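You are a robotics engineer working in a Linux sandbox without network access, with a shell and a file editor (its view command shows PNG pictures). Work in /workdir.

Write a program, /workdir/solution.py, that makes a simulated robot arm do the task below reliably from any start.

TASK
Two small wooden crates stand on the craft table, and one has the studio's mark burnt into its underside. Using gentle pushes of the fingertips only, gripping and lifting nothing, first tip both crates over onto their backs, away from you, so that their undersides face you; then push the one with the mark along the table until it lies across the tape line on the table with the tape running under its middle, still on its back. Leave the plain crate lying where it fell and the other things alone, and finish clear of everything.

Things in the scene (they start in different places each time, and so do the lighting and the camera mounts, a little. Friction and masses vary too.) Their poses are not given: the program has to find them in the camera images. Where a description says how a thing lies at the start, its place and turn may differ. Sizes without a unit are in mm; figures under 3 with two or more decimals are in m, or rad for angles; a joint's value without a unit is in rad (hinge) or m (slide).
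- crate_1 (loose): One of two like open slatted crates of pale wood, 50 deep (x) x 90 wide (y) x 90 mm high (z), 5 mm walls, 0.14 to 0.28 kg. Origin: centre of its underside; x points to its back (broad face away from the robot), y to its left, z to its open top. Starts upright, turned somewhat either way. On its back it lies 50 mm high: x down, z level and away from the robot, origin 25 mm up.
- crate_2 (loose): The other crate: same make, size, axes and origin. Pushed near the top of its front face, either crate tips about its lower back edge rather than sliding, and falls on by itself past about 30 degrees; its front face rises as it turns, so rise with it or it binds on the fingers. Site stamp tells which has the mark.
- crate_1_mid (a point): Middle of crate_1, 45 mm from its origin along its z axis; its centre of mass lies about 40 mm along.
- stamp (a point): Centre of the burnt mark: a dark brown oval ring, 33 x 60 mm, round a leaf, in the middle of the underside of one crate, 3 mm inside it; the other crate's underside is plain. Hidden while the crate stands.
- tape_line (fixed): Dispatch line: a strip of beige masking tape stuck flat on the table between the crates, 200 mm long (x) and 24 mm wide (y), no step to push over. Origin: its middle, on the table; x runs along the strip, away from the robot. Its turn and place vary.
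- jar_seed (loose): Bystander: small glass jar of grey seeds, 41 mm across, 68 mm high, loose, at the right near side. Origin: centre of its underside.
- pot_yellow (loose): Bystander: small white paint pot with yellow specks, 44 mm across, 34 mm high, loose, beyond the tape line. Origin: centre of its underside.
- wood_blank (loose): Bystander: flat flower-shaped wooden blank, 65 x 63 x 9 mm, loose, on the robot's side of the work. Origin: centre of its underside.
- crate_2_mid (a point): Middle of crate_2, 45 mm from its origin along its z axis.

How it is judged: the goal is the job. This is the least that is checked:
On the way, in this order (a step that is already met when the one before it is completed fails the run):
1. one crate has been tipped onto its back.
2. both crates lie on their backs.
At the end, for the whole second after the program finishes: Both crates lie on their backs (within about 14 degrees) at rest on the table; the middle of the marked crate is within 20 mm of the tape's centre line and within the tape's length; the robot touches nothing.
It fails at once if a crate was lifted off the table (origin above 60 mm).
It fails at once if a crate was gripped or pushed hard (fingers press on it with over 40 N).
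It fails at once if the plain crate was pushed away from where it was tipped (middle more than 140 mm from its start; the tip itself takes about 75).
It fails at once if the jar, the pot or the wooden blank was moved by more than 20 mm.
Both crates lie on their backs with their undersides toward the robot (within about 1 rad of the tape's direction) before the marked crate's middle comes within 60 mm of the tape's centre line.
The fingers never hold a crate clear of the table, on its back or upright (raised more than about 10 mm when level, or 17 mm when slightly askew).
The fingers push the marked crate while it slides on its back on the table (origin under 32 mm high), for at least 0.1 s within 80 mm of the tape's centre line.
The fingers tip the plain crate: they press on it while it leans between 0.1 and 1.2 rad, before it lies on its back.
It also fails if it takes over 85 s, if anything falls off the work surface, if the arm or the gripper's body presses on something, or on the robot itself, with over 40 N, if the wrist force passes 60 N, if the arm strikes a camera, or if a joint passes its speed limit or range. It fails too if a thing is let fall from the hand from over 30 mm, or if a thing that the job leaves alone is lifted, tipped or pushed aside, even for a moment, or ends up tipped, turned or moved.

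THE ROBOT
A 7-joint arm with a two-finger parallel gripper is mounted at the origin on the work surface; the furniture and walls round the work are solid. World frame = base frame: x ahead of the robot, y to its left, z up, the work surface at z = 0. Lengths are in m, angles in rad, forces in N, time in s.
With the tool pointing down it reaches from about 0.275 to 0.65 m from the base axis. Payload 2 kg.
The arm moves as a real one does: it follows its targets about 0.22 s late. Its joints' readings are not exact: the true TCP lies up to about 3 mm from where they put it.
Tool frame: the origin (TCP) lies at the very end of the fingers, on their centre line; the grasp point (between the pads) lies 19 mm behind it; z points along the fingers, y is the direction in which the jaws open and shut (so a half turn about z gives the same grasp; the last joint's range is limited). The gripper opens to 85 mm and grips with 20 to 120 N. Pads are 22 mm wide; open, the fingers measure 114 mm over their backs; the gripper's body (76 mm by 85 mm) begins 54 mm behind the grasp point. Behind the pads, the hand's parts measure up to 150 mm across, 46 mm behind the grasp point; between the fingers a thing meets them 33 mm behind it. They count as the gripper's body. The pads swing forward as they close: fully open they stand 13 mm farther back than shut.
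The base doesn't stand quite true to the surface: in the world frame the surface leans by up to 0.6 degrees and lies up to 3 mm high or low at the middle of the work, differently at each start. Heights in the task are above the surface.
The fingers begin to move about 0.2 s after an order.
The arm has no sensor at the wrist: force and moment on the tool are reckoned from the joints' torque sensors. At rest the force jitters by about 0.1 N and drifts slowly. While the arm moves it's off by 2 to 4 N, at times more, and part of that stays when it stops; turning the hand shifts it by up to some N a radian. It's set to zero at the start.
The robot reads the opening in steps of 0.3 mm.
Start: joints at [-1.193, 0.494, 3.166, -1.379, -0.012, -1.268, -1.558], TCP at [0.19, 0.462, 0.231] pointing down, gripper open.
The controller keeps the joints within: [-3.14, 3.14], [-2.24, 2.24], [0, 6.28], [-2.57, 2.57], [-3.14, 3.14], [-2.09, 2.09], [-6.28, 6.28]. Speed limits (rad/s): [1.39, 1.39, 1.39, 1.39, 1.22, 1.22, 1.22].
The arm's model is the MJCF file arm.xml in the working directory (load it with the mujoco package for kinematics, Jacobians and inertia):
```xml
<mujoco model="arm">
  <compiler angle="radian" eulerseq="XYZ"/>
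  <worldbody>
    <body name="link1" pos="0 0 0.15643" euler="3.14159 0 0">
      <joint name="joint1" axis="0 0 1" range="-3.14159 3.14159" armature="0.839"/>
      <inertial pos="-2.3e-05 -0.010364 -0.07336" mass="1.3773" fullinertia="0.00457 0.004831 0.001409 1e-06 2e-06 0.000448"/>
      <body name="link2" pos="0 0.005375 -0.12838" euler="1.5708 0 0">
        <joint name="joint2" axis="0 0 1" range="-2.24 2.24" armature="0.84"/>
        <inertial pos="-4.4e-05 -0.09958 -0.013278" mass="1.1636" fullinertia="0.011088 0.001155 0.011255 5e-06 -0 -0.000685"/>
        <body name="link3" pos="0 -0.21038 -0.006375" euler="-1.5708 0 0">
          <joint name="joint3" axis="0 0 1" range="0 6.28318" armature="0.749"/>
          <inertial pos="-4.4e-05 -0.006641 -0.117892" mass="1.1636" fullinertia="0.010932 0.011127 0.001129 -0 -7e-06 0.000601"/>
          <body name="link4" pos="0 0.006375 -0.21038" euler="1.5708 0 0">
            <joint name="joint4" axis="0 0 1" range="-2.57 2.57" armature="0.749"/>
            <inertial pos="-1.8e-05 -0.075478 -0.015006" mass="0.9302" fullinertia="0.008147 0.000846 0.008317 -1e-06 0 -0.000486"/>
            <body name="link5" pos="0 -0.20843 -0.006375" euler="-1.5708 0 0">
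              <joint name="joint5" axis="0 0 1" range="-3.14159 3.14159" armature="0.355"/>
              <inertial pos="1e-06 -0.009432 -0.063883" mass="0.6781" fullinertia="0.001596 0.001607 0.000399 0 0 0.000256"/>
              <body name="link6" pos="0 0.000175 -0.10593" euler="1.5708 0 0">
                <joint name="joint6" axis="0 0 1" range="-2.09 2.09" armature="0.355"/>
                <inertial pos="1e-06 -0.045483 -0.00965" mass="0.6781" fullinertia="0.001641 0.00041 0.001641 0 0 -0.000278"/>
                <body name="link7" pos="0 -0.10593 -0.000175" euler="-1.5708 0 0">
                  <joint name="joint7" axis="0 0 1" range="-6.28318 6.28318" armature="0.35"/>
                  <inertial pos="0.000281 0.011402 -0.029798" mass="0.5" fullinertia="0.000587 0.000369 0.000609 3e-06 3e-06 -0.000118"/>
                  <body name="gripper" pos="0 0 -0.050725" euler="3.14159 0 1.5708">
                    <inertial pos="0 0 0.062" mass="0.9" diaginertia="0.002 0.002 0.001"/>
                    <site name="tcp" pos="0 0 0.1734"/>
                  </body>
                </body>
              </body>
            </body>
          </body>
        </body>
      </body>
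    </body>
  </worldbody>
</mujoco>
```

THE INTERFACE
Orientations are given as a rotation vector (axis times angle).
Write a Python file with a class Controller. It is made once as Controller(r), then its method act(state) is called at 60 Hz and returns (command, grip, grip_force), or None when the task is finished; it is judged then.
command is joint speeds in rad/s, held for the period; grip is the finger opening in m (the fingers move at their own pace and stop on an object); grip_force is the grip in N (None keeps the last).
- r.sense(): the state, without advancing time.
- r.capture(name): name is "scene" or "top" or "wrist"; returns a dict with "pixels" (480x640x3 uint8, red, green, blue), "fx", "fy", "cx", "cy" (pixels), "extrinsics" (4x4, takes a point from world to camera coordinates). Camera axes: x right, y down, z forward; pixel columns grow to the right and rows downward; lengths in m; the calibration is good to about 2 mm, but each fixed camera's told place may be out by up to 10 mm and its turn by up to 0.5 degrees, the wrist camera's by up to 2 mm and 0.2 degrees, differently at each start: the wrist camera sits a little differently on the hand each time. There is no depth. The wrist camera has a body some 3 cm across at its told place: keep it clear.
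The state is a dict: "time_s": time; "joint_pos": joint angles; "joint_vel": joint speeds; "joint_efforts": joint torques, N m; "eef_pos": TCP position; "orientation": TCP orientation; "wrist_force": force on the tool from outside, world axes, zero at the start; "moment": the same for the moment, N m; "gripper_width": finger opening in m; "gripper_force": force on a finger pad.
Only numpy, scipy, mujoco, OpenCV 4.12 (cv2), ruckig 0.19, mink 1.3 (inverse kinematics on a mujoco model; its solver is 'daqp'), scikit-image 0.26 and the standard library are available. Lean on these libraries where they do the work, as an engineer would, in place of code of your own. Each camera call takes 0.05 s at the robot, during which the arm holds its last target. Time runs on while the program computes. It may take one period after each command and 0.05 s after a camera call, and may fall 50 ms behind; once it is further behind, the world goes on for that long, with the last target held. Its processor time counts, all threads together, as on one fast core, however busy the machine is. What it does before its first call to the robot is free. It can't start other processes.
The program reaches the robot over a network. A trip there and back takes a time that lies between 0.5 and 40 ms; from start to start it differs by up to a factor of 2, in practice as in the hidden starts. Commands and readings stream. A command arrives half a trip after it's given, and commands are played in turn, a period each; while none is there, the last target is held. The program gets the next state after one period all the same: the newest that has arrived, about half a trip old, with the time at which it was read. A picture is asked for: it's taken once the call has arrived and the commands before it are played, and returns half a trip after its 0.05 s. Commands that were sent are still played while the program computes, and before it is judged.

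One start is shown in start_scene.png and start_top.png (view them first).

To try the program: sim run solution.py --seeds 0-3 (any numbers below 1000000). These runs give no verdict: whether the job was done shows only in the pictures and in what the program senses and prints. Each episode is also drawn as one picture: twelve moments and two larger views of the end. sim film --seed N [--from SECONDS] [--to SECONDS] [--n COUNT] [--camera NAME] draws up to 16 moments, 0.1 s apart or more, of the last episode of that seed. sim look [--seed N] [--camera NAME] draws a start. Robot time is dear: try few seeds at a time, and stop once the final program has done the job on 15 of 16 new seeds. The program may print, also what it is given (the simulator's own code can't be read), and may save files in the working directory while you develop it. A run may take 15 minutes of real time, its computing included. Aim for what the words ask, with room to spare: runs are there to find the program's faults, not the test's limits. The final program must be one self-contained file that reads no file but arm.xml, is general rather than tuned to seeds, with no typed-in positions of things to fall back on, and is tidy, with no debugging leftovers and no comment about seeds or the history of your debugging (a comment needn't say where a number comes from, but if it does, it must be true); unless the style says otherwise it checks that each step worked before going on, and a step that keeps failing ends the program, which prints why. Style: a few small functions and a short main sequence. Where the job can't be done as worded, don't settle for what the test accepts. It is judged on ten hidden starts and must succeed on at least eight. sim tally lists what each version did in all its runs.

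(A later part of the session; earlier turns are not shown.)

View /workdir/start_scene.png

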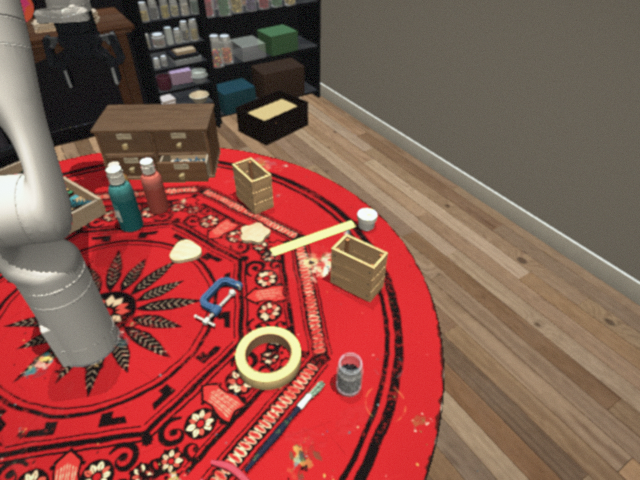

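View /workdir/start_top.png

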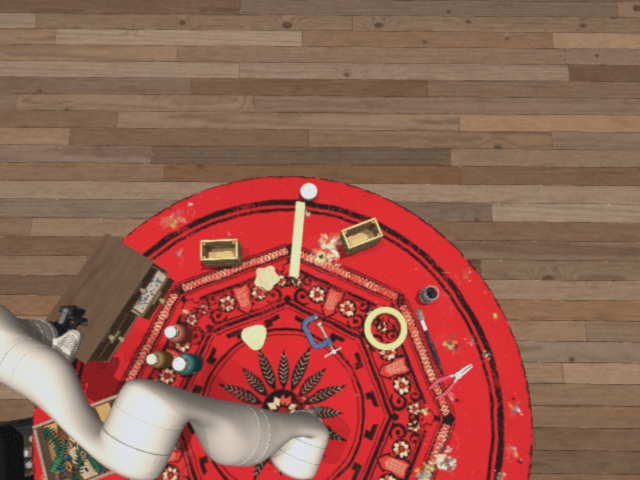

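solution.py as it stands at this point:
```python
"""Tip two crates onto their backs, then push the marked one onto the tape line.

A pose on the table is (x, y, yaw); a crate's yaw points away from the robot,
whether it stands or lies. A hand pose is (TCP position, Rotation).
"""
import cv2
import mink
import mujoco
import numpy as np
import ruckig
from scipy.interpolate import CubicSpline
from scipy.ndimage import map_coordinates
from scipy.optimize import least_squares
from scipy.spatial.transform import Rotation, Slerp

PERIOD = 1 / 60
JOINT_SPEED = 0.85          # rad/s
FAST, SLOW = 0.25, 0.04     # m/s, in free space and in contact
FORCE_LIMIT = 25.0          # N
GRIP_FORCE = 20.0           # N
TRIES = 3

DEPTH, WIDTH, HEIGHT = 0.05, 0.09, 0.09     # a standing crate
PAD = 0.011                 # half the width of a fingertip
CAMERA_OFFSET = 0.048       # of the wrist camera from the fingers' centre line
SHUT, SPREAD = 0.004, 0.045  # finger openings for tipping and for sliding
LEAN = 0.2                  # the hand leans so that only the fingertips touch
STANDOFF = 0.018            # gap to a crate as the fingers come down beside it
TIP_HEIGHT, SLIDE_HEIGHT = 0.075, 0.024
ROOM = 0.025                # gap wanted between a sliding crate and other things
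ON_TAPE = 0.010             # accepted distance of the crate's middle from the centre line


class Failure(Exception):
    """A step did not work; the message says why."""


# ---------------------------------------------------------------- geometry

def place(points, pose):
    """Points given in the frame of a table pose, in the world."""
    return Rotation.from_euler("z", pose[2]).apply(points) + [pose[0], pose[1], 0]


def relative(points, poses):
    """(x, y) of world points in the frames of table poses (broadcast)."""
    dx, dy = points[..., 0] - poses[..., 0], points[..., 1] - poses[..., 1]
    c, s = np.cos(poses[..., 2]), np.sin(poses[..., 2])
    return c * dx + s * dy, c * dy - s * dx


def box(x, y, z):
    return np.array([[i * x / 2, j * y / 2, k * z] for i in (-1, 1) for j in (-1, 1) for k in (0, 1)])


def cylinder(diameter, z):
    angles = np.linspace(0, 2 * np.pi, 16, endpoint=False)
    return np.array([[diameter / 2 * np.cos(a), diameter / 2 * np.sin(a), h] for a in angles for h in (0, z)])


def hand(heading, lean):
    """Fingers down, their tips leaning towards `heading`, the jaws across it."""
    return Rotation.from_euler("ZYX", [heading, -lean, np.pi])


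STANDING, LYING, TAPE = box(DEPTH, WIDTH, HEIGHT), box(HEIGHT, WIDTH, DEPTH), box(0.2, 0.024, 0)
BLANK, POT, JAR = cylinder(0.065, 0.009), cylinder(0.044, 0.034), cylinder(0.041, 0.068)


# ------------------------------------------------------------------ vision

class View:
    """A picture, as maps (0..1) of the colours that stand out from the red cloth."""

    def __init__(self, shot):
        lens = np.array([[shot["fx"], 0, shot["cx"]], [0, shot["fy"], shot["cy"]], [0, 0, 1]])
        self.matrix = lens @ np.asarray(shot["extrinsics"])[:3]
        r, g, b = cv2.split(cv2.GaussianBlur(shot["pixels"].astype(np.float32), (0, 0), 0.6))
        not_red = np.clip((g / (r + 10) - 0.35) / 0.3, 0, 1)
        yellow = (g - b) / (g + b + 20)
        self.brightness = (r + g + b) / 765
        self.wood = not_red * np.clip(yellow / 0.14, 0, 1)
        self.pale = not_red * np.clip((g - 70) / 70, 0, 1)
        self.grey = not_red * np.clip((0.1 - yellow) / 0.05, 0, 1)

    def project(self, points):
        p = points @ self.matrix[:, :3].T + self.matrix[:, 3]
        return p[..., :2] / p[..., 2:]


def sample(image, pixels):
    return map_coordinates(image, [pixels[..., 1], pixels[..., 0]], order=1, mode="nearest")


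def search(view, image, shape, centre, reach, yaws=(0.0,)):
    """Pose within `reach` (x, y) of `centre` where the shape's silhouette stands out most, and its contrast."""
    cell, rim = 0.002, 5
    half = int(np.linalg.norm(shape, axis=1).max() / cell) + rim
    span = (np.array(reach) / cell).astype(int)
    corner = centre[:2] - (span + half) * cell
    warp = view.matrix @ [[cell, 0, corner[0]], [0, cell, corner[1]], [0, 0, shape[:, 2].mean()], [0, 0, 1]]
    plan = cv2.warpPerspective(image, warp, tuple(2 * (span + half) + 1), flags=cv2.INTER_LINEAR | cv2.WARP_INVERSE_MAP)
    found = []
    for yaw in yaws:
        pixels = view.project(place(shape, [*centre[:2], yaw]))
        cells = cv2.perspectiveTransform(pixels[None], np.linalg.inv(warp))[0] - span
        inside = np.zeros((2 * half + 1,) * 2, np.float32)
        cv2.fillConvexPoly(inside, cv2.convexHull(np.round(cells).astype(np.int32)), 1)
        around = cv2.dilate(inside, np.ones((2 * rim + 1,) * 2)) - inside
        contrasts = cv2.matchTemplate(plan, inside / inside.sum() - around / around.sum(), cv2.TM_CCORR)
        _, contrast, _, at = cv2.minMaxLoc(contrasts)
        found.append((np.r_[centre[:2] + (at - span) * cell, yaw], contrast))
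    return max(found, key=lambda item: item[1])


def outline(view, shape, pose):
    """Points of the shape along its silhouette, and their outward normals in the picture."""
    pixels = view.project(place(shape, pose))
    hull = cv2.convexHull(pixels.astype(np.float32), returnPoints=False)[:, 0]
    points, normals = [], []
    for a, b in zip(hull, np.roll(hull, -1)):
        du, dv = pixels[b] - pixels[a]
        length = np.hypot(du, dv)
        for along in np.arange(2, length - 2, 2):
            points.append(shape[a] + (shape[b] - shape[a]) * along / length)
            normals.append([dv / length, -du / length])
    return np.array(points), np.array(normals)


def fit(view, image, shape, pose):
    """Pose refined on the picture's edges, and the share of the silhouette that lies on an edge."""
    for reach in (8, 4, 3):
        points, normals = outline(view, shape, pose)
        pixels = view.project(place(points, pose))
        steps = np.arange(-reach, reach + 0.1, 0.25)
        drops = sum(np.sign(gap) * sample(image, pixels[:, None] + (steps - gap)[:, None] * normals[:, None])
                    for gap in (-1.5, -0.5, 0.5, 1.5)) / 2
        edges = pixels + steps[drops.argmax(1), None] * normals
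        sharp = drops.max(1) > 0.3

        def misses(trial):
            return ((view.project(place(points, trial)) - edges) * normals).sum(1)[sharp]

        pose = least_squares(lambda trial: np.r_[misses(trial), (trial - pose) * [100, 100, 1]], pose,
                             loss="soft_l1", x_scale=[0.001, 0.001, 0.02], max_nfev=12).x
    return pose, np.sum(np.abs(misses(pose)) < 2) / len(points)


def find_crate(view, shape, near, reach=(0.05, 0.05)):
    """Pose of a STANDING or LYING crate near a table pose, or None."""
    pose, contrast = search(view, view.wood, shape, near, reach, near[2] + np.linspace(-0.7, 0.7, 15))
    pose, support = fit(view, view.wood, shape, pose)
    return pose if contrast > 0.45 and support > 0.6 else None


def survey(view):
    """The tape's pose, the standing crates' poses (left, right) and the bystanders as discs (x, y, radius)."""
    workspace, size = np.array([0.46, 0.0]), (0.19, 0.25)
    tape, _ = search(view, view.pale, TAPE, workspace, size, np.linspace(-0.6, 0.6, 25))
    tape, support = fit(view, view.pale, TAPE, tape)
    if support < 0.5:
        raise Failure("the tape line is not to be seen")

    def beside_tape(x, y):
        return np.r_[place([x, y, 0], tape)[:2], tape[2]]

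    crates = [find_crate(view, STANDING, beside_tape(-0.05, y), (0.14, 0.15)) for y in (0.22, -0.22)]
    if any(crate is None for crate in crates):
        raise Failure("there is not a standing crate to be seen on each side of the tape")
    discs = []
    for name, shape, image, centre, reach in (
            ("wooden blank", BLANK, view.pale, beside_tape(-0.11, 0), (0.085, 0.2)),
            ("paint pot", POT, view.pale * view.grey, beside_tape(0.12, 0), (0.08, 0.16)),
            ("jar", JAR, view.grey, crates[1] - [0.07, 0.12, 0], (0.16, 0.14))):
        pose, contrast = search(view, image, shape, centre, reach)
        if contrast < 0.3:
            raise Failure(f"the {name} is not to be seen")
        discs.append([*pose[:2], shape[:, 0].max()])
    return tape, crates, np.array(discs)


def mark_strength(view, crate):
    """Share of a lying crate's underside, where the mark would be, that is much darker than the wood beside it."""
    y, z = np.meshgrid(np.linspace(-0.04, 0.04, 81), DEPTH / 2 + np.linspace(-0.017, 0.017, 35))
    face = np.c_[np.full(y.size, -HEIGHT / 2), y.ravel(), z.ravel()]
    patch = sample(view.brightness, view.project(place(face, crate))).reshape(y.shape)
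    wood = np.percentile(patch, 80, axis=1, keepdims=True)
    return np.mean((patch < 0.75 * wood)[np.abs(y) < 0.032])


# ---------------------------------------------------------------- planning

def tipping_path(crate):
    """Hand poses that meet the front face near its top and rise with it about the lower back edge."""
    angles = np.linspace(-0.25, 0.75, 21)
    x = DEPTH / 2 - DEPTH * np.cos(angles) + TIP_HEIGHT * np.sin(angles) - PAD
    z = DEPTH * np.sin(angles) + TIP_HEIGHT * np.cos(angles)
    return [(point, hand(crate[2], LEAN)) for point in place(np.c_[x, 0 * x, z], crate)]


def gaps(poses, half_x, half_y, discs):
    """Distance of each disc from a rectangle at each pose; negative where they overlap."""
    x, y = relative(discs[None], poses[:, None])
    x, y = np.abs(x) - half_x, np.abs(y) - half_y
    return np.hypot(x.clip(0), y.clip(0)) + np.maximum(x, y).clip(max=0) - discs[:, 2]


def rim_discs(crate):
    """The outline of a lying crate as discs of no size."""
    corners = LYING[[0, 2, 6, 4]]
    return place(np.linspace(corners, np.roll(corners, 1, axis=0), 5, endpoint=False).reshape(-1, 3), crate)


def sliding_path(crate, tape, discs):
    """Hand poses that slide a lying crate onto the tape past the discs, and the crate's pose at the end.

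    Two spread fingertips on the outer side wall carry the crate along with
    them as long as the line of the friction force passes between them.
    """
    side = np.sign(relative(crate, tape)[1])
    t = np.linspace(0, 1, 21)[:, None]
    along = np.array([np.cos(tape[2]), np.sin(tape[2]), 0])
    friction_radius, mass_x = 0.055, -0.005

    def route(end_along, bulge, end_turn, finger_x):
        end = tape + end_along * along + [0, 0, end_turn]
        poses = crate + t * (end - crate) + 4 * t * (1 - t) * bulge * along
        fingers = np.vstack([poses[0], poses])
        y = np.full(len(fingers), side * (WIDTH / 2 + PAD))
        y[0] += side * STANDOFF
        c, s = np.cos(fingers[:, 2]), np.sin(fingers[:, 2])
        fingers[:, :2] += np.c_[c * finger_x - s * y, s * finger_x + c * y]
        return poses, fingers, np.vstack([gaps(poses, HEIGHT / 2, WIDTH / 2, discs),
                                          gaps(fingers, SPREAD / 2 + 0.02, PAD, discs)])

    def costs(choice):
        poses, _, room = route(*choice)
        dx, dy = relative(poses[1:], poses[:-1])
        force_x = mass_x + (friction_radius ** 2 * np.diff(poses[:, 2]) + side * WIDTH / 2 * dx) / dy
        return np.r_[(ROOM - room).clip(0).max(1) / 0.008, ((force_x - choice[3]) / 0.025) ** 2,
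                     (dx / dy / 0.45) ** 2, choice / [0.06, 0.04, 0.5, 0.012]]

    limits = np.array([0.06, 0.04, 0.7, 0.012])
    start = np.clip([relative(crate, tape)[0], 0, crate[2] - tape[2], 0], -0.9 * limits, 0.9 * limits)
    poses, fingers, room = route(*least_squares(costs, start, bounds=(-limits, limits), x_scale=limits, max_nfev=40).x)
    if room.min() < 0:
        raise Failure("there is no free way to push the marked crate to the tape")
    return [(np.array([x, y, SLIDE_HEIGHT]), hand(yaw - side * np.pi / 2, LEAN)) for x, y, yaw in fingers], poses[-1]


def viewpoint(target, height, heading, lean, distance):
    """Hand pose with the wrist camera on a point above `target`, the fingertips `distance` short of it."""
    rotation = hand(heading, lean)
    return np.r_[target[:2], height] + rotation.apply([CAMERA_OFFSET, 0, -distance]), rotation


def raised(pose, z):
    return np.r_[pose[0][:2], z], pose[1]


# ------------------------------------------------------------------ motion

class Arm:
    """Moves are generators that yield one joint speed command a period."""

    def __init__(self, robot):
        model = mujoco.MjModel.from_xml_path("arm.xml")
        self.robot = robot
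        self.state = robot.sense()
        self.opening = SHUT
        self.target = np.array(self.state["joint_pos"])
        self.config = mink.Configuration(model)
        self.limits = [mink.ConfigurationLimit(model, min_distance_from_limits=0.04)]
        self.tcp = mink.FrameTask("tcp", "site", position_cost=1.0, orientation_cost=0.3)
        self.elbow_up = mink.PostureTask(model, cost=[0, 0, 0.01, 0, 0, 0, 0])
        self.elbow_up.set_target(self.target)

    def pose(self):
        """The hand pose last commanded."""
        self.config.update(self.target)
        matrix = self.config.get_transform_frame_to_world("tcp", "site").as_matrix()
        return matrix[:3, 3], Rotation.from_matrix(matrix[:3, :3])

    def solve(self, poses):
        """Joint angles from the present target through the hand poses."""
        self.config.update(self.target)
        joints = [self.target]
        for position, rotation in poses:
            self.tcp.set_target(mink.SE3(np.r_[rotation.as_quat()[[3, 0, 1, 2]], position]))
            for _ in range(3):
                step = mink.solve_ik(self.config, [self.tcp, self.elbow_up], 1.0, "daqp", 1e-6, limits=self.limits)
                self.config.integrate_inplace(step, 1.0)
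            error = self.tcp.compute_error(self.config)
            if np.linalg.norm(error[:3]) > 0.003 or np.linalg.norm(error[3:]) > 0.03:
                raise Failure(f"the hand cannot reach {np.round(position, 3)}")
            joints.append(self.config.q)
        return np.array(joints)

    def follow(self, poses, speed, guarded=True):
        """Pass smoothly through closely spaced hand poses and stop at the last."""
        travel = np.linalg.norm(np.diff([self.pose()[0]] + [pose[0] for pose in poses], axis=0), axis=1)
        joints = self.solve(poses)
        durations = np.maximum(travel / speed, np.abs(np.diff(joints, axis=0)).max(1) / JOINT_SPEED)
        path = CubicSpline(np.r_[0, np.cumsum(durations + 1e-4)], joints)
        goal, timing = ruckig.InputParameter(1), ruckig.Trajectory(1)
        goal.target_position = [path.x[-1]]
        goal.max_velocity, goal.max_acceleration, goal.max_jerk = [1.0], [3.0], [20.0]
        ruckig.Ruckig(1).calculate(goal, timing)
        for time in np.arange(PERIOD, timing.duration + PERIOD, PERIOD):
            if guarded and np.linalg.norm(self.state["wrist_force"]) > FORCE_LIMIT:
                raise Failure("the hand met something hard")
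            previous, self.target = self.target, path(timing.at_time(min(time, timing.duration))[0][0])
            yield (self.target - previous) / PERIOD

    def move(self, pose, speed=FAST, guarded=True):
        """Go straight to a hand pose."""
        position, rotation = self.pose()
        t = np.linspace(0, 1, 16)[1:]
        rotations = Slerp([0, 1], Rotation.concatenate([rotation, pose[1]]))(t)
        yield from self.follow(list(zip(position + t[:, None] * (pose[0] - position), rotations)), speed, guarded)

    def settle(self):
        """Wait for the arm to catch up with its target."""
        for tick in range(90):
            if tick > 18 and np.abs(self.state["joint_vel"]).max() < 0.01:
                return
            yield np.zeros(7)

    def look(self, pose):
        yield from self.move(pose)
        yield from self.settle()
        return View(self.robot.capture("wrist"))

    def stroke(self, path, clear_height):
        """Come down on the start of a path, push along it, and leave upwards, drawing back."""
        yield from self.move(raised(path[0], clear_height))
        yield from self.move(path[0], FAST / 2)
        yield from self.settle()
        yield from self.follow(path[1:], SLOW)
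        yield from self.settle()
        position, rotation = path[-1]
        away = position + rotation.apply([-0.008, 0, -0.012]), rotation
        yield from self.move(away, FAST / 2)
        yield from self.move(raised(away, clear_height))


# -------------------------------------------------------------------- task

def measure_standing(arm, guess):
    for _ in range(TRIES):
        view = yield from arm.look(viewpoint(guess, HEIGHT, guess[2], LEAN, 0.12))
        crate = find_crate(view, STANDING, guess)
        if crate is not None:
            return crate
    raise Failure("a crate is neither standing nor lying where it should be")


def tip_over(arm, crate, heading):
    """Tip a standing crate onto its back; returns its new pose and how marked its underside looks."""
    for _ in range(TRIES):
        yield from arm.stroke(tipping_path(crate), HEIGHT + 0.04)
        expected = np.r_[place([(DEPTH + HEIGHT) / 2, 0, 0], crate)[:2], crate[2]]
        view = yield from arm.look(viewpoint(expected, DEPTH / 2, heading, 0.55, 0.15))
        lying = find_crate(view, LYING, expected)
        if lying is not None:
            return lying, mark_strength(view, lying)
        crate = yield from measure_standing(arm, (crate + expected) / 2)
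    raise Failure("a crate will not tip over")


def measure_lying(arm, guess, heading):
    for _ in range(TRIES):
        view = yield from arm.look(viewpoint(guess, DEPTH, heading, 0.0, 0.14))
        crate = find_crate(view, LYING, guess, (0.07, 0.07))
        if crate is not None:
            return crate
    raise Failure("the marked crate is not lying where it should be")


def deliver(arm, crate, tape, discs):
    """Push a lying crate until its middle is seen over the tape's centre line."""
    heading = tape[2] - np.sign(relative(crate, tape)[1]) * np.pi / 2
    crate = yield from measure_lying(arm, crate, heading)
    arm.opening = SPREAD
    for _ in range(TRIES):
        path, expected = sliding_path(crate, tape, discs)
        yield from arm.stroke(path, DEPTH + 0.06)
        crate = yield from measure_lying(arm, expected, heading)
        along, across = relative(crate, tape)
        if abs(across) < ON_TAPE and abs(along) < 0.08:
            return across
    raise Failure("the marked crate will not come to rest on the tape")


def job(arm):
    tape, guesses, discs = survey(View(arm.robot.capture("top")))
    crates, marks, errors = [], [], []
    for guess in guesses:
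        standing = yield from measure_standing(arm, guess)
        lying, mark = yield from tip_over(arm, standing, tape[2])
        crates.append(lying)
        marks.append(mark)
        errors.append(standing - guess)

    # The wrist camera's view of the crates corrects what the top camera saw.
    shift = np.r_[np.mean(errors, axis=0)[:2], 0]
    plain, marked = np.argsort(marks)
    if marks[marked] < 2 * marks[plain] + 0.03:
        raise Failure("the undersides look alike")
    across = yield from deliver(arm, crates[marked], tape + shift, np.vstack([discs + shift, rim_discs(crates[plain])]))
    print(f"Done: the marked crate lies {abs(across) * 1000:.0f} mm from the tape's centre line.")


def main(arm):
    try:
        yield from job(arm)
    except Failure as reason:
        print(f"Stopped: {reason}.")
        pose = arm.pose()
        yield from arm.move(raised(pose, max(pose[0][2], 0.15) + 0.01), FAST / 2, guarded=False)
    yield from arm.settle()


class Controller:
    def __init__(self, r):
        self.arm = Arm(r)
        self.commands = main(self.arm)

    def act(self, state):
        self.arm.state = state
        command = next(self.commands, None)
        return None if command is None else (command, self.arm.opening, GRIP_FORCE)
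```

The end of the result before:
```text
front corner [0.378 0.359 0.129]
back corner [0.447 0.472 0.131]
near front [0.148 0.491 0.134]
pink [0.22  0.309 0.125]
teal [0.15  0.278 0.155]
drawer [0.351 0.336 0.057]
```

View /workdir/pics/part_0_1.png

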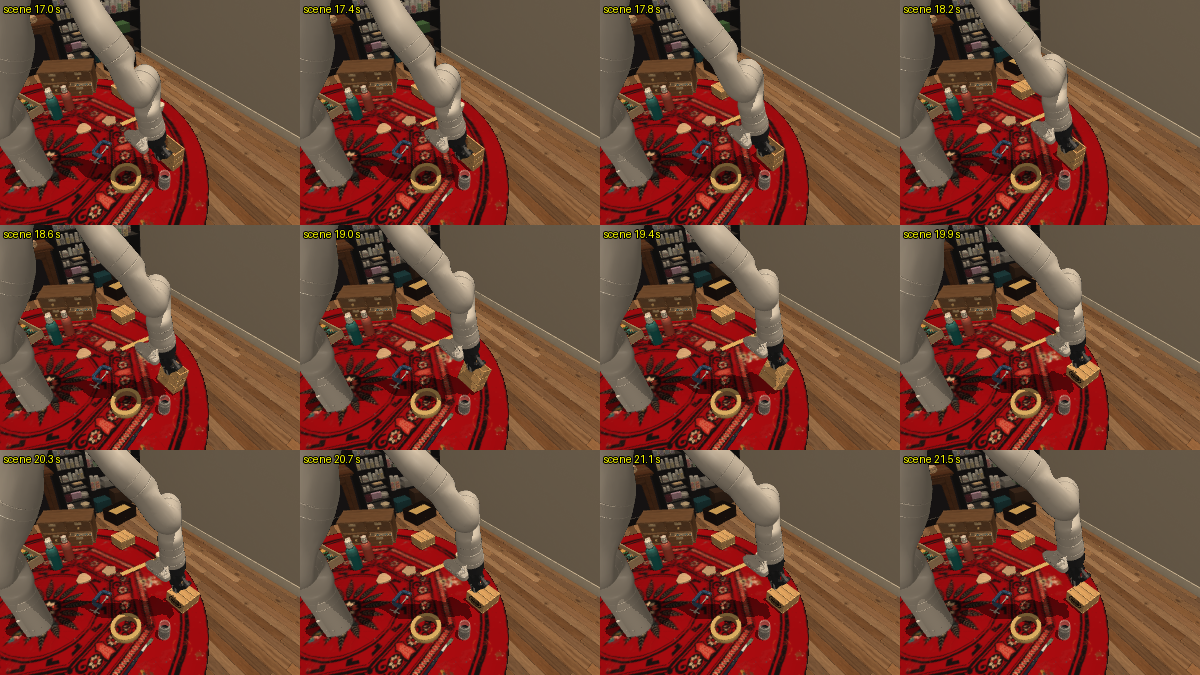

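```bash
cd /workdir; for s in $(seq 40 139); do sim look --seed $s --camera top >/dev/null; done; cat > t3.py <<'E'
from solution import *
import pickle,glob
np.set_printoptions(precision=3,suppress=True,linewidth=200)
d=pickle.load(open(glob.glob('d/p0*')[0],'rb'))['top']
v0=View(d); sift=cv2.SIFT_create(); mask=np.zeros((480,640),np.uint8); cv2.circle(mask,(283,420),235,255,-1)
k0,d0=sift.detectAndCompute(d['pixels'][...,0].copy(),mask)
K=np.array([[d['fx'],0,d['cx']],[0,d['fy'],d['cy']],[0,0,1]]); Hi=np.linalg.inv(v0.matrix[:,[0,1,3]])
out=[]
for i in list(range(1,7))+list(range(9,139)):
    seed=i if i<7 else i+1
    im=cv2.imread(f'pics/look_{i}.png')[...,::-1].copy(); k,de=sift.detectAndCompute(im[...,0].copy(),mask)
    m=[a for a,b in cv2.BFMatcher().knnMatch(d0,de,k=2) if a.distance<.7*b.distance]
    W=cv2.perspectiveTransform(np.array([[k0[a.queryIdx].pt for a in m]]),Hi)[0]+[.0066,-.0144]; U=np.array([k[a.trainIdx].pt for a in m])
    H,inl=cv2.findHomography(W,U,cv2.RANSAC,1.5); inl=inl.ravel()>0
    _,r,t=cv2.solvePnP(np.c_[W,0*W[:,0]][inl],U[inl],K,None); E=np.eye(4);E[:3,:3]=cv2.Rodrigues(r)[0];E[:3,3]=t.ravel()
    try: tape,cr,ds=survey(View(dict(d,pixels=im,extrinsics=E)))
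    except Failure as e: print(seed,e); continue
    out.append((seed,tape,cr,ds))
pickle.dump(out,open('d/lay.pkl','wb'))
A=np.array([np.r_[s,t,c[0],c[1],x[:,:2].ravel()] for s,t,c,x in out]); print(len(A),A.min(0),A.max(0),A.std(0),sep='\n')
print(A[np.argsort(-(A[:,5]-.6*A[:,4]))[:16]][:,[0,4,5,6]])
E
python t3.py
```

```text
136
[ 1.     0.445 -0.021 -0.154  0.36   0.154 -0.412  0.357 -0.252 -0.346  0.327  0.041  0.569 -0.015  0.276 -0.34 ]
[139.      0.523   0.067   0.145   0.49    0.316   0.374   0.493  -0.105   0.527   0.414   0.141   0.614   0.103   0.369  -0.246]
[39.482  0.011  0.026  0.092  0.032  0.031  0.155  0.028  0.034  0.156  0.023  0.024  0.012  0.025  0.021  0.024]
[[ 49.      0.36    0.252   0.027]
 [132.      0.37    0.25    0.126]
 [ 61.      0.381   0.257   0.246]
 [ 76.      0.447   0.296   0.073]
 [ 17.      0.42    0.277   0.075]
 [ 28.      0.486   0.316  -0.191]
 [ 90.      0.47    0.304  -0.075]
 [ 48.      0.364   0.24    0.073]
 [ 12.      0.408   0.265  -0.131]
 [119.      0.411   0.266  -0.037]
 [ 54.      0.374   0.243   0.227]
 [ 77.      0.412   0.266  -0.206]
 [ 29.      0.384   0.247  -0.008]
 [  4.      0.461   0.292  -0.051]
 [ 23.      0.472   0.299  -0.054]
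 [ 71.      0.401   0.256   0.084]]
```

```bash
cd /workdir; python - <<'E'
s=open('solution.py').read()
def rep(a,b):
    global s
    assert s.count(a)==1,a
    s=s.replace(a,b)
rep('''def hand(heading, lean):
    """Fingers down, their tips leaning towards `heading`, the jaws across it."""
    return Rotation.from_euler("ZYX", [heading, -lean, np.pi])
''','''def hand(heading, lean, bank=0.0):
    """Fingers down, jaws across `heading`; `lean` puts the tips ahead of the wrist, `bank` to the left of it."""
    return Rotation.from_euler("ZXY", [heading, bank + np.pi, lean])
''')
rep('''LEAN = 0.2                  # the hand leans so that only the fingertips touch
''','''LEAN = 0.15                 # the hand leans so that only the fingertips touch
BANK = 0.35                 # and banks to keep its knuckles off what stands beside a crate
REACH = 0.65                # of the upright hand
''')
rep("TIP_HEIGHT, SLIDE_HEIGHT = 0.075, 0.024","TIP_HEIGHT, SLIDE_HEIGHT = 0.075, 0.027")
rep('''def tipping_path(crate):
''','''def tipping_path(crate, side):
''')
rep("    angles = np.linspace(-0.25, 0.75, 21)\n","    angles = np.linspace(-0.22, 0.75, 21)\n")
rep("hand(crate[2], LEAN)) for point","hand(crate[2], LEAN, side * BANK)) for point")
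rep('''def box(x''','''def side_of(tape, crate):
    """+1 for a crate left of the tape, -1 for one to its right."""
    return 1 if relative(crate, tape)[1] > 0 else -1


def box(x''')
a=s.index("def sliding_path"); b=s.index("def viewpoint")
s=s[:a]+'''def route(crate, tape, end_along, end_turn, bulge, swerve):
    """Poses of a crate on a gentle curve that ends on the tape's centre line."""
    t = np.linspace(0, 1, 21)[:, None]
    along, turn = np.array([np.cos(tape[2]), np.sin(tape[2]), 0]), np.array([0, 0, 1])
    end = tape + end_along * along + end_turn * turn
    return crate + t * (end - crate) + 4 * t * (1 - t) * (bulge * along + swerve * turn)


def pusher(poses, side, x):
    """Table poses of the fingertips at `x` on the crate's outer side wall, starting from a stand-off."""
    poses = np.vstack([poses[0], poses])
    y = np.full(len(poses), side * (WIDTH / 2 + PAD))
    y[0] += side * STANDOFF
    c, s = np.cos(poses[:, 2]), np.sin(poses[:, 2])
    return poses + np.c_[c * x - s * y, s * x + c * y, 0 * y]


def sliding_path(crate, tape, discs):
    """Hand poses that slide a lying crate onto the tape past the discs, and the crate's pose at the end.

    Two spread fingertips carry the crate along with them as long as the line
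    of the table's friction force passes between them and is not too oblique.
    """
    side = side_of(tape, crate)
    friction_radius, mass_x = 0.055, -0.005

    def layout(choice):
        poses = route(crate, tape, *choice[:4])
        fingers = pusher(poses, side, choice[4])
        room = np.vstack([gaps(poses, HEIGHT / 2, WIDTH / 2, discs), gaps(fingers, SPREAD / 2 + 0.015, PAD, discs)])
        return poses, fingers, room.min(1)

    def costs(choice):
        poses, _, room = layout(choice)
        dx, dy = relative(poses[1:], poses[:-1])
        force_x = mass_x + (friction_radius ** 2 * np.diff(poses[:, 2]) + side * WIDTH / 2 * dx) / dy
        return np.r_[((ROOM - room).clip(0) / 0.011) ** 2, ((force_x - choice[4]) / 0.02) ** 2,
                     (dx / dy / 0.4) ** 2, choice / limits]

    limits = np.array([0.06, 0.6, 0.05, 0.4, 0.012])
    start = np.clip([relative(crate, tape)[0], crate[2] - tape[2], 0, 0, 0], -0.9 * limits, 0.9 * limits)
    best = least_squares(costs, start, bounds=(-limits, limits), x_scale=limits, max_nfev=40).x
    poses, fingers, room = layout(best)
    if room.min() < 0:
        raise Failure("there is no free way to push the marked crate to the tape")
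    # The wrist banks away from the robot as far as the arm's reach allows.
    bank = -side * np.clip((REACH - np.hypot(*fingers[0, :2])) / 0.25, -0.15, BANK)
    return [(np.array([x, y, SLIDE_HEIGHT]), hand(yaw - side * np.pi / 2, LEAN, bank)) for x, y, yaw in fingers], poses[-1]


'''+s[b:]
rep('''    """Pose of a STANDING or LYING crate near a table pose, or None."""
    pose, contrast = search(view, view.wood, shape, near, reach, near[2] + np.linspace(-0.7, 0.7, 15))
    pose, support = fit(view, view.wood, shape, pose)
    return pose if contrast > 0.45 and support > 0.6 else None
''','''    """Best pose of a STANDING or LYING crate near a table pose, and its support in the picture."""
    pose, _ = search(view, view.wood, shape, near, reach, near[2] + np.linspace(-0.7, 0.7, 15))
    return fit(view, view.wood, shape, pose)
''')
rep('''    if support < 0.5:''','''    if support < SEEN:''')
rep('''    crates = [find_crate(view, STANDING, beside_tape(-0.05, y), (0.14, 0.15)) for y in (0.22, -0.22)]
    if any(crate is None for crate in crates):''','''    crates, supports = zip(*(find_crate(view, STANDING, beside_tape(-0.05, y), (0.14, 0.15)) for y in (0.22, -0.22)))
    if min(supports) < SEEN:''')
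rep('''TRIES = 3
''','''TRIES = 3
SEEN = 0.55                 # share of a thing's silhouette that must lie on edges in a picture
''')
a=s.index("def measure_standing"); b=s.index("def job")
s=s[:a]+'''def measure(arm, shape, guess, heading):
    """Look down on a crate with the wrist camera; returns its pose and the view."""
    for attempt in range(TRIES):
        view = yield from arm.look(viewpoint(guess, shape[:, 2].max(), heading, 0.1, 0.13 + 0.04 * attempt))
        crate, support = find_crate(view, shape, guess)
        if support > SEEN:
            return crate, view
    raise Failure(f"no {'standing' if shape is STANDING else 'lying'} crate is to be seen where one should be")


def tip_over(arm, crate, tape):
    """Tip a standing crate onto its back; returns its new pose and how marked its underside looks."""
    for _ in range(TRIES):
        yield from arm.stroke(tipping_path(crate, side_of(tape, crate)), HEIGHT + 0.04)
        expected = np.r_[place([(DEPTH + HEIGHT) / 2, 0, 0], crate)[:2], crate[2]]
        view = yield from arm.look(viewpoint(expected, DEPTH / 2, tape[2], 0.55, 0.15))
        lying, support = find_crate(view, LYING, expected)
        standing, rival = find_crate(view, STANDING, (crate + expected) / 2, (0.06, 0.06))
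        if support > max(rival, SEEN):
            return lying, mark_strength(view, lying)
        crate, _ = yield from measure(arm, STANDING, standing, crate[2])
    raise Failure("a crate will not tip over")


def deliver(arm, crate, tape, discs):
    """Push a lying crate until its middle is seen over the tape's centre line; returns the distance left."""
    heading = tape[2] - side_of(tape, crate) * np.pi / 2
    crate, _ = yield from measure(arm, LYING, crate, heading)
    arm.opening = SPREAD
    for _ in range(TRIES):
        path, expected = sliding_path(crate, tape, discs)
        yield from arm.stroke(path, DEPTH + 0.06)
        crate, view = yield from measure(arm, LYING, expected, heading)
        seen, support = fit(view, view.pale, TAPE, tape)
        if support > SEEN / 2:      # the crate hides about half of the tape
            tape = seen
        along, across = relative(crate, tape)
        if abs(across) < ON_TAPE and abs(along) < 0.08:
            return abs(across)
    raise Failure("the marked crate will not come to rest on the tape")


'''+s[b:]
rep("standing = yield from measure_standing(arm, guess)","standing, _ = yield from measure(arm, STANDING, guess, guess[2])")
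rep("tip_over(arm, standing, tape[2])","tip_over(arm, standing, tape)")
rep("    across = yield from deliver","    miss = yield from deliver")
rep("{abs(across) * 1000","{miss * 1000")
open('solution.py','w').write(s)
E
cat > t4.py <<'E'
from solution import *
import solution as S
import pickle,glob,time
np.set_printoptions(precision=3,suppress=True,linewidth=200)
print(hand(0,.2,.3).as_matrix())
D=pickle.load(open(glob.glob('d/p0*')[0],'rb'))
class R:
    def sense(s): return D['st']
def handpts(w):
    o=w/2;P=[]
    for hx,hy,z in ((.011,o+.008,0),(.014,o+.015,.03),(.02,o+.03,.052),(.02,.064+o*.26,.08-o*.35),(.038,.064+o*.26,.1),(.038,.043,.073),(.038,.043,.15)):
        P+=[[i*hx,j*hy,-z] for i in(-1,-.5,0,.5,1) for j in (-1,-.5,0,.5,1)]
    P=np.array(P).reshape(7,25,3); return np.linspace(P[:-1],P[1:],4).reshape(-1,3)
def chest(P):
    u=np.array([.069,.113]);u/=np.linalg.norm(u);v=np.array([-u[1],u[0]]);q=P[:,:2]-[.385,.345];a,b=q@u,q@v
    f=lambda a0,z:np.linalg.norm(np.c_[a0-a,a-.135,-b,b-.27,P[:,2]-z].clip(0),axis=1).min()
    return min(f(0,.132),f(-.04,.06))
rows=[]
for seed,tape,cr,discs in pickle.load(open('d/lay.pkl','rb')):
    ly=[np.r_[place([.071,0,0],c)[:2],c[2]] for c in cr]
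    for k in (0,1):
        ds=np.vstack([discs,rim_discs(ly[1-k])]); side=1-2*k
        try: path,end=sliding_path(ly[k],tape,ds)
        except Failure as e: print(seed,k,e); continue
        yaw=np.array([np.arctan2(*(r.apply([0,1,0])[[1,0]]*-side)) for p,r in path[1:]]); yaw=(yaw+np.pi/2)%np.pi-np.pi/2
        P=np.array([p for p,r in path[1:]]); fx=relative(P[0],ly[k])[0]
        poses=np.array([np.r_[place([-fx,-side*.056,0],[*p[:2],y])[:2],y] for p,y in zip(P,yaw)])
        dx,dy=relative(poses[1:],poses[:-1]); e=-.005+(.055**2*np.diff(yaw)+side*.045*dx)/dy-fx
        arm=Arm(R()); Q=[];G=[];J=[]
        def run(g):
            H=handpts(arm.opening)
            for n,c in enumerate(g):
                Q.append(np.r_[arm.target,c])
                if n%8==0:
                    p,r=arm.pose(); X=r.apply(H)+p; G.append(chest(X)); J.append(np.hypot((np.hypot(*(X[:,:2]-discs[2,:2]).T)-.02).clip(0),(X[:,2]-.068).clip(0)).min())
        try:
            for c,l in zip(cr,ly):
                run(arm.move(viewpoint(c,HEIGHT,c[2],.1,.13))); run(arm.stroke(tipping_path(c,side_of(tape,c)),.13)); run(arm.move(viewpoint(l,.025,tape[2],.55,.15)))
            g1=min(G);G.clear()
            h=tape[2]-side*np.pi/2
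            run(arm.move(viewpoint(ly[k],.05,h,.1,.13))); arm.opening=SPREAD; run(arm.stroke(path,.11)); run(arm.move(viewpoint(end,.05,h,.1,.13)))
        except Failure as x: print(seed,k,x); continue
        Q=np.abs(np.array(Q))
        rows.append([seed,k,gaps(poses,.045,.045,ds).min()*1e3,relative(end,tape)[0]*1e3,end[2]-tape[2],abs(dx/dy).max(),abs(e).max()*1e3,g1*1e3,min(G)*1e3,min(J)*1e3,len(Q)/60,Q[:,3].max(),Q[:,3].min(),Q[:,7:].max()])
A=np.array(rows); print('seed k gap along yaw slip e chest_tip chest_slide jar T q4max q4min v');print(A.min(0),A.max(0),sep='\n')
for c,sg in((2,1),(5,-1),(6,-1),(7,1),(8,1),(9,1),(12,1)): print(c);print(A[np.argsort(sg*A[:,c])[:6]])
L=pickle.load(open(sorted(glob.glob('d/r_*'))[0],'rb'))
for k,sh,p in L['fits'][3:]:
    v=View(L['shots'][k]); print(k,find_crate(v,STANDING,p)[1],find_crate(v,LYING,p)[1])
print(fit(v,v.pale,TAPE,L['plan'][1]),L['plan'][1])
E
time python t4.py
```

```text
[[ 0.98  -0.     0.199]
 [-0.059 -0.955  0.29 ]
 [ 0.19  -0.296 -0.936]]
seed k gap along yaw slip e chest_tip chest_slide jar T q4max q4min v
[  1.      0.      3.535 -49.697  -0.6     0.025   1.365   7.656   0.      4.483  33.4     2.062   0.576   0.855]
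[139.      1.     73.368  60.      0.497   0.705  39.289  98.699 342.454 202.382  42.083   2.404   1.192   0.874]
2
[[117.      1.      3.535  22.595   0.354   0.208   8.986  98.622 265.4     4.483  38.2     2.246   0.662   0.861]
 [ 48.      0.      4.293  44.244  -0.263   0.705  32.048  68.861   0.    155.549  41.5     2.323   0.92    0.871]
 [102.      0.      6.175  26.816  -0.053   0.672  39.289  98.587  53.905 107.642  39.483   2.382   0.992   0.871]
 [137.      0.      6.22   10.747  -0.439   0.606  30.612  81.873  29.113 155.869  39.333   2.28    0.778   0.865]
 [ 44.      0.      8.575  42.871  -0.108   0.545  32.517  98.492  36.105  98.493  38.033   2.363   0.905   0.856]
 [137.      1.      9.931  13.488   0.497   0.319  12.685  81.873 263.682  86.601  37.6     2.28    0.917   0.865]]
5
[[ 48.      0.      4.293  44.244  -0.263   0.705  32.048  68.861   0.    155.549  41.5     2.323   0.92    0.871]
 [102.      0.      6.175  26.816  -0.053   0.672  39.289  98.587  53.905 107.642  39.483   2.382   0.992   0.871]
 [137.      0.      6.22   10.747  -0.439   0.606  30.612  81.873  29.113 155.869  39.333   2.28    0.778   0.865]
 [ 44.      0.      8.575  42.871  -0.108   0.545  32.517  98.492  36.105  98.493  38.033   2.363   0.905   0.856]
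 [ 14.      0.     10.554   8.185  -0.159   0.508  24.364  97.473  75.131  93.688  37.4     2.134   0.686   0.866]
 [ 54.      0.     14.628  15.981  -0.226   0.423  19.829  66.334   0.     80.731  42.083   2.307   0.856   0.859]]
6
[[102.      0.      6.175  26.816  -0.053   0.672  39.289  98.587  53.905 107.642  39.483   2.382   0.992   0.871]
 [ 44.      0.      8.575  42.871  -0.108   0.545  32.517  98.492  36.105  98.493  38.033   2.363   0.905   0.856]
 [ 48.      0.      4.293  44.244  -0.263   0.705  32.048  68.861   0.    155.549  41.5     2.323   0.92    0.871]
 [137.      0.      6.22   10.747  -0.439   0.606  30.612  81.873  29.113 155.869  39.333   2.28    0.778   0.865]
 [ 11.      0.     10.319  26.882   0.107   0.42   29.523  76.744  69.832 110.506  39.783   2.364   0.843   0.869]
 [ 14.      0.     10.554   8.185  -0.159   0.508  24.364  97.473  75.131  93.688  37.4     2.134   0.686   0.866]]
7
[[ 28.      0.     22.234   7.82   -0.119   0.112   3.133   7.656  47.384  83.883  41.783   2.281   0.576   0.871]
 [ 28.      1.     21.568 -26.943  -0.048   0.096   8.616   7.656 296.64   83.883  34.9     2.281   0.775   0.871]
 [ 90.      0.     38.427   9.116  -0.129   0.112   2.653  14.576  33.577 105.894  41.367   2.273   0.639   0.862]
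 [ 90.      1.     41.496   4.673   0.04    0.063   2.1    14.576 311.323 104.826  34.333   2.273   0.864   0.862]
 [ 23.      0.     38.387   6.397  -0.064   0.098   2.392  19.329  36.085 107.573  39.55    2.134   0.65    0.862]
 [ 23.      1.     48.858  21.714   0.212   0.127   3.449  19.329 299.371 107.573  34.633   2.134   0.659   0.862]]
8
[[114.      0.     39.86   12.774  -0.073   0.112   5.332  74.892   0.     98.591  40.983   2.144   0.778   0.856]
 [ 54.      0.     14.628  15.981  -0.226   0.423  19.829  66.334   0.     80.731  42.083   2.307   0.856   0.859]
 [ 49.      0.     20.468   7.418   0.199   0.13   10.012  58.185   0.     87.976  39.617   2.325   0.871   0.857]
 [ 48.      0.      4.293  44.244  -0.263   0.705  32.048  68.861   0.    155.549  41.5     2.323   0.92    0.871]
 [ 61.      0.     36.379   0.138   0.008   0.058   2.898  55.532   0.     87.604  40.05    2.207   0.728   0.868]
 [132.      0.     21.3     8.872   0.147   0.119   8.473  60.057   0.     60.988  39.4     2.28    0.82    0.863]]
9
[[117.      0.     21.854   0.054  -0.04    0.085   4.106  98.622 112.482   4.483  36.733   2.246   0.719   0.861]
 [117.      1.      3.535  22.595   0.354   0.208   8.986  98.622 265.4     4.483  38.2     2.246   0.662   0.861]
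 [ 54.      1.     21.139   3.777  -0.154   0.083   7.886  66.334 290.072  21.945  38.983   2.307   0.918   0.859]
 [ 35.      0.     30.92    1.182  -0.019   0.047   2.109  98.273  31.353  23.379  38.6     2.224   0.812   0.866]
 [ 35.      1.     43.534  -9.368  -0.052   0.063   5.469  98.273 264.543  23.379  38.55    2.224   0.662   0.866]
 [  5.      1.     26.644   4.289   0.035   0.09    1.814  51.598 278.207  29.646  38.467   2.189   0.66    0.866]]
12
[[ 28.      0.     22.234   7.82   -0.119   0.112   3.133   7.656  47.384  83.883  41.783   2.281   0.576   0.871]
 [ 37.      0.     31.569 -10.209  -0.041   0.064   5.324  23.762  90.08   45.385  37.917   2.131   0.62    0.855]
 [124.      0.     10.58   31.814  -0.088   0.035   6.591  47.995  92.684 129.397  38.717   2.316   0.631   0.859]
 [ 87.      0.     22.434   8.696  -0.025   0.04    6.83   30.469  76.235  79.427  38.05    2.159   0.632   0.864]
 [104.      0.     21.874   1.147  -0.142   0.14    3.973  34.039  60.729 175.137  40.767   2.192   0.639   0.857]
 [ 90.      0.     38.427   9.116  -0.129   0.112   2.653  14.576  33.577 105.894  41.367   2.273   0.639   0.862]]
1 1.0 0.1658291457286432
2 0.26180257510729615 0.9385964912280702
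3 1.0 0.1691542288557214
4 0.38461538461538464 0.8245614035087719
5 0.455 1.0
6 0.4010152284263959 0.8190045248868778
(array([ 0.463,  0.047, -0.051]), np.float64(0.45064377682403434)) [ 0.463  0.046 -0.055]

real	0m56.714s
user	0m57.007s
sys	0m0.139s
```

```bash
cd /workdir; python - <<'E'
s=open('solution.py').read()
def rep(a,b):
    global s
    assert s.count(a)==1,a
    s=s.replace(a,b)
rep('''def route(''','''def advancing_path(crate, tape, discs):
    """Hand poses that push a lying crate by its underside until it is level with the gap between
    blank and pot, and the crate's pose at the end. No poses if it lies far enough out already."""
    blank, pot = discs[:2]
    gap_x = (blank[0] + blank[2] + pot[0] - pot[2]) / 2
    distance = min(max(gap_x, tape[0]) - crate[0], 0.07)
    end = ahead(crate, distance)
    if distance < 0.015 or gaps(end[None], HEIGHT / 2, WIDTH / 2, discs).min() < ROOM:
        return [], crate
    rotation = hand(crate[2], LEAN, side_of(tape, crate) * BANK)
    steps = np.linspace(-STANDOFF, distance, 12) - HEIGHT / 2 - PAD
    return [(place([x, 0, SLIDE_HEIGHT], crate), rotation) for x in steps], end


def route(''')
rep('''def side_of(''','''def ahead(pose, distance):
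    return pose + distance * np.array([np.cos(pose[2]), np.sin(pose[2]), 0])


def side_of(''')
rep("expected = np.r_[place([(DEPTH + HEIGHT) / 2, 0, 0], crate)[:2], crate[2]]","expected = ahead(crate, (DEPTH + HEIGHT) / 2)")
rep('''    heading = tape[2] - side_of(tape, crate) * np.pi / 2
    crate, _ = yield from measure(arm, LYING, crate, heading)
    arm.opening = SPREAD
''','''    arm.opening = SPREAD
    path, expected = advancing_path(crate, tape, discs)
    if path:
        yield from arm.stroke(path, SLIDE_CLEAR)
    heading = tape[2] - side_of(tape, crate) * np.pi / 2
    crate, _ = yield from measure(arm, LYING, expected, heading)
''')
rep("arm.stroke(path, DEPTH + 0.06)","arm.stroke(path, SLIDE_CLEAR)")
rep("side_of(tape, crate)), HEIGHT + 0.04)","side_of(tape, crate)), TIP_CLEAR)")
rep("TIP_HEIGHT, SLIDE_HEIGHT = 0.075, 0.027\n","TIP_HEIGHT, SLIDE_HEIGHT = 0.075, 0.027     # of the fingertips as they push\nTIP_CLEAR, SLIDE_CLEAR = 0.13, 0.11         # and as they come and go\n")
open('solution.py','w').write(s)
s=open('t4.py').read()
rep("        try: path,end=sliding_path(ly[k],tape,ds)","        ap,l2=advancing_path(ly[k],tape,ds); l0=list(ly); ly=list(ly); ly[k]=l2\n        try: path,end=sliding_path(ly[k],tape,ds)")
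rep("zip(cr,ly)","zip(cr,l0)")
rep("            h=tape[2]","            arm.opening=SPREAD\n            if ap: run(arm.stroke(ap,.11))\n            h=tape[2]")
rep("        Q=np.abs","        ly=l0; Q=np.abs")
rep("Q[:,7:].max()]","Q[:,7:].max(),len(ap)>0]")
s=s[:s.index("L=pickle")]+"print(A[:,-1].mean()); print([l for l in pickle.load(open('d/lay.pkl','rb')) if l[0] in (117,137)])"
open('t4.py','w').write(s)
E
python t4.py
```

```text
[[ 0.98  -0.     0.199]
 [-0.059 -0.955  0.29 ]
 [ 0.19  -0.296 -0.936]]
seed k gap along yaw slip e chest_tip chest_slide jar T q4max q4min v
[  1.      0.      3.535 -49.697  -0.6     0.028   1.365   7.656   0.      4.483  33.4     2.062   0.576   0.855   0.   ]
[139.      1.     73.368  60.      0.472   0.508  24.364  98.699 342.454 202.382  49.45    2.404   0.966   0.874   1.   ]
2
[[117.      1.      3.535  22.595   0.354   0.208   8.986  98.622 265.4     4.483  38.2     2.246   0.662   0.861   0.   ]
 [137.      0.      5.413  21.908  -0.09    0.033   3.651  81.873  52.99  155.869  44.667   2.28    0.657   0.865   1.   ]
 [137.      1.      7.329  10.908  -0.364   0.384  16.886  81.873 262.747 124.057  47.767   2.28    0.824   0.865   1.   ]
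 [ 14.      0.     10.554   8.185  -0.159   0.508  24.364  97.473  75.131  93.688  37.4     2.134   0.686   0.866   0.   ]
 [124.      0.     10.58   31.814  -0.088   0.035   6.591  47.995  92.684 129.397  38.717   2.316   0.631   0.859   0.   ]
 [124.      1.     12.117   3.927   0.455   0.295  12.357  47.995 299.618 129.397  33.4     2.316   0.886   0.859   0.   ]]
5
[[ 14.      0.     10.554   8.185  -0.159   0.508  24.364  97.473  75.131  93.688  37.4     2.134   0.686   0.866   0.   ]
 [137.      1.      7.329  10.908  -0.364   0.384  16.886  81.873 262.747 124.057  47.767   2.28    0.824   0.865   1.   ]
 [ 91.      0.     17.336 -49.697  -0.338   0.304  14.286  55.691  73.19  133.039  40.183   2.242   0.659   0.865   0.   ]
 [ 41.      0.     13.913 -39.716  -0.6     0.3    21.628  96.322 100.959  52.47   39.3     2.161   0.71    0.861   0.   ]
 [  6.      1.     14.271  60.     -0.002   0.297  12.518  84.826 342.454 109.563  34.      2.251   0.678   0.859   0.   ]
 [124.      1.     12.117   3.927   0.455   0.295  12.357  47.995 299.618 129.397  33.4     2.316   0.886   0.859   0.   ]]
6
[[ 14.      0.     10.554   8.185  -0.159   0.508  24.364  97.473  75.131  93.688  37.4     2.134   0.686   0.866   0.   ]
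 [ 41.      0.     13.913 -39.716  -0.6     0.3    21.628  96.322 100.959  52.47   39.3     2.161   0.71    0.861   0.   ]
 [102.      0.     14.792  19.043  -0.133   0.229  21.223  98.587  87.63  107.642  46.      2.382   0.712   0.871   1.   ]
 [ 92.      0.     15.278  -1.248   0.038   0.27   17.823  65.362  73.362 168.504  39.583   2.315   0.867   0.867   0.   ]
 [137.      1.      7.329  10.908  -0.364   0.384  16.886  81.873 262.747 124.057  47.767   2.28    0.824   0.865   1.   ]
 [106.      0.     16.797   1.737  -0.6     0.231  16.212  97.592 104.252 155.23   37.95    2.228   0.697   0.863   0.   ]]
7
[[ 28.      0.     22.234   7.82   -0.119   0.112   3.133   7.656  47.384  83.883  41.783   2.281   0.576   0.871   0.   ]
 [ 28.      1.     21.568 -26.943  -0.048   0.096   8.616   7.656 296.64   83.883  34.9     2.281   0.775   0.871   0.   ]
 [ 90.      0.     38.427   9.116  -0.129   0.112   2.653  14.576  33.577 105.894  41.367   2.273   0.639   0.862   0.   ]
 [ 90.      1.     41.496   4.673   0.04    0.063   2.1    14.576 311.323 104.826  34.333   2.273   0.864   0.862   0.   ]
 [ 23.      0.     38.387   6.397  -0.064   0.098   2.392  19.329  36.085 107.573  39.55    2.134   0.65    0.862   0.   ]
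 [ 23.      1.     48.858  21.714   0.212   0.127   3.449  19.329 299.371 107.573  34.633   2.134   0.659   0.862   0.   ]]
8
[[114.      0.     39.86   12.774  -0.073   0.112   5.332  74.892   0.     98.591  40.983   2.144   0.778   0.856   0.   ]
 [ 61.      0.     26.614   7.787  -0.05    0.094   3.676  55.532   0.     87.604  46.35    2.207   0.661   0.868   1.   ]
 [ 69.      0.     37.702  15.13   -0.135   0.109   4.61   41.704   4.392 119.553  39.767   2.301   0.671   0.862   0.   ]
 [ 20.      0.     23.23   14.485  -0.058   0.096   4.744  63.958   6.972  92.8    40.95    2.314   0.664   0.863   0.   ]
 [ 17.      0.     47.439   3.026  -0.014   0.085   1.992  28.666   7.654  98.797  41.083   2.307   0.66    0.862   0.   ]
 [101.      0.     36.196  18.326  -0.1     0.097   5.634  72.402   8.045  89.61   45.367   2.163   0.666   0.859   1.   ]]
9
[[117.      0.     21.854   0.054  -0.04    0.085   4.106  98.622 112.482   4.483  36.733   2.246   0.719   0.861   0.   ]
 [117.      1.      3.535  22.595   0.354   0.208   8.986  98.622 265.4     4.483  38.2     2.246   0.662   0.861   0.   ]
 [ 35.      0.     23.702   7.265  -0.066   0.081   2.267  98.273  43.185  23.379  44.267   2.224   0.704   0.866   1.   ]
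 [ 35.      1.     43.534  -9.368  -0.052   0.063   5.469  98.273 264.543  23.379  38.55    2.224   0.662   0.866   0.   ]
 [  5.      1.     26.644   4.289   0.035   0.09    1.814  51.598 278.207  29.646  38.467   2.189   0.66    0.866   0.   ]
 [  5.      0.     52.812 -20.064  -0.007   0.054   6.218  51.598  86.835  29.646  38.717   2.189   0.675   0.866   0.   ]]
12
[[ 28.      0.     22.234   7.82   -0.119   0.112   3.133   7.656  47.384  83.883  41.783   2.281   0.576   0.871   0.   ]
 [ 37.      0.     31.569 -10.209  -0.041   0.064   5.324  23.762  90.08   45.385  37.917   2.131   0.62    0.855   0.   ]
 [124.      0.     10.58   31.814  -0.088   0.035   6.591  47.995  92.684 129.397  38.717   2.316   0.631   0.859   0.   ]
 [ 87.      0.     22.434   8.696  -0.025   0.04    6.83   30.469  76.235  79.427  38.05    2.159   0.632   0.864   0.   ]
 [104.      0.     21.874   1.147  -0.142   0.14    3.973  34.039  60.729 175.137  40.767   2.192   0.639   0.857   0.   ]
 [ 90.      0.     38.427   9.116  -0.129   0.112   2.653  14.576  33.577 105.894  41.367   2.273   0.639   0.862   0.   ]]
0.21691176470588236
[(117, array([ 0.478,  0.055, -0.154]), [array([ 0.428,  0.16 , -0.102]), array([ 0.441, -0.221,  0.19 ])], array([[ 0.331,  0.068,  0.033],
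       [ 0.576,  0.073,  0.022],
       [ 0.359, -0.251,  0.021]])), (137, array([0.475, 0.053, 0.087]), [array([0.395, 0.223, 0.046]), array([ 0.379, -0.146, -0.262])], array([[ 0.414,  0.109,  0.033],
       [ 0.571,  0.069,  0.022],
       [ 0.307, -0.318,  0.021]]))]
```

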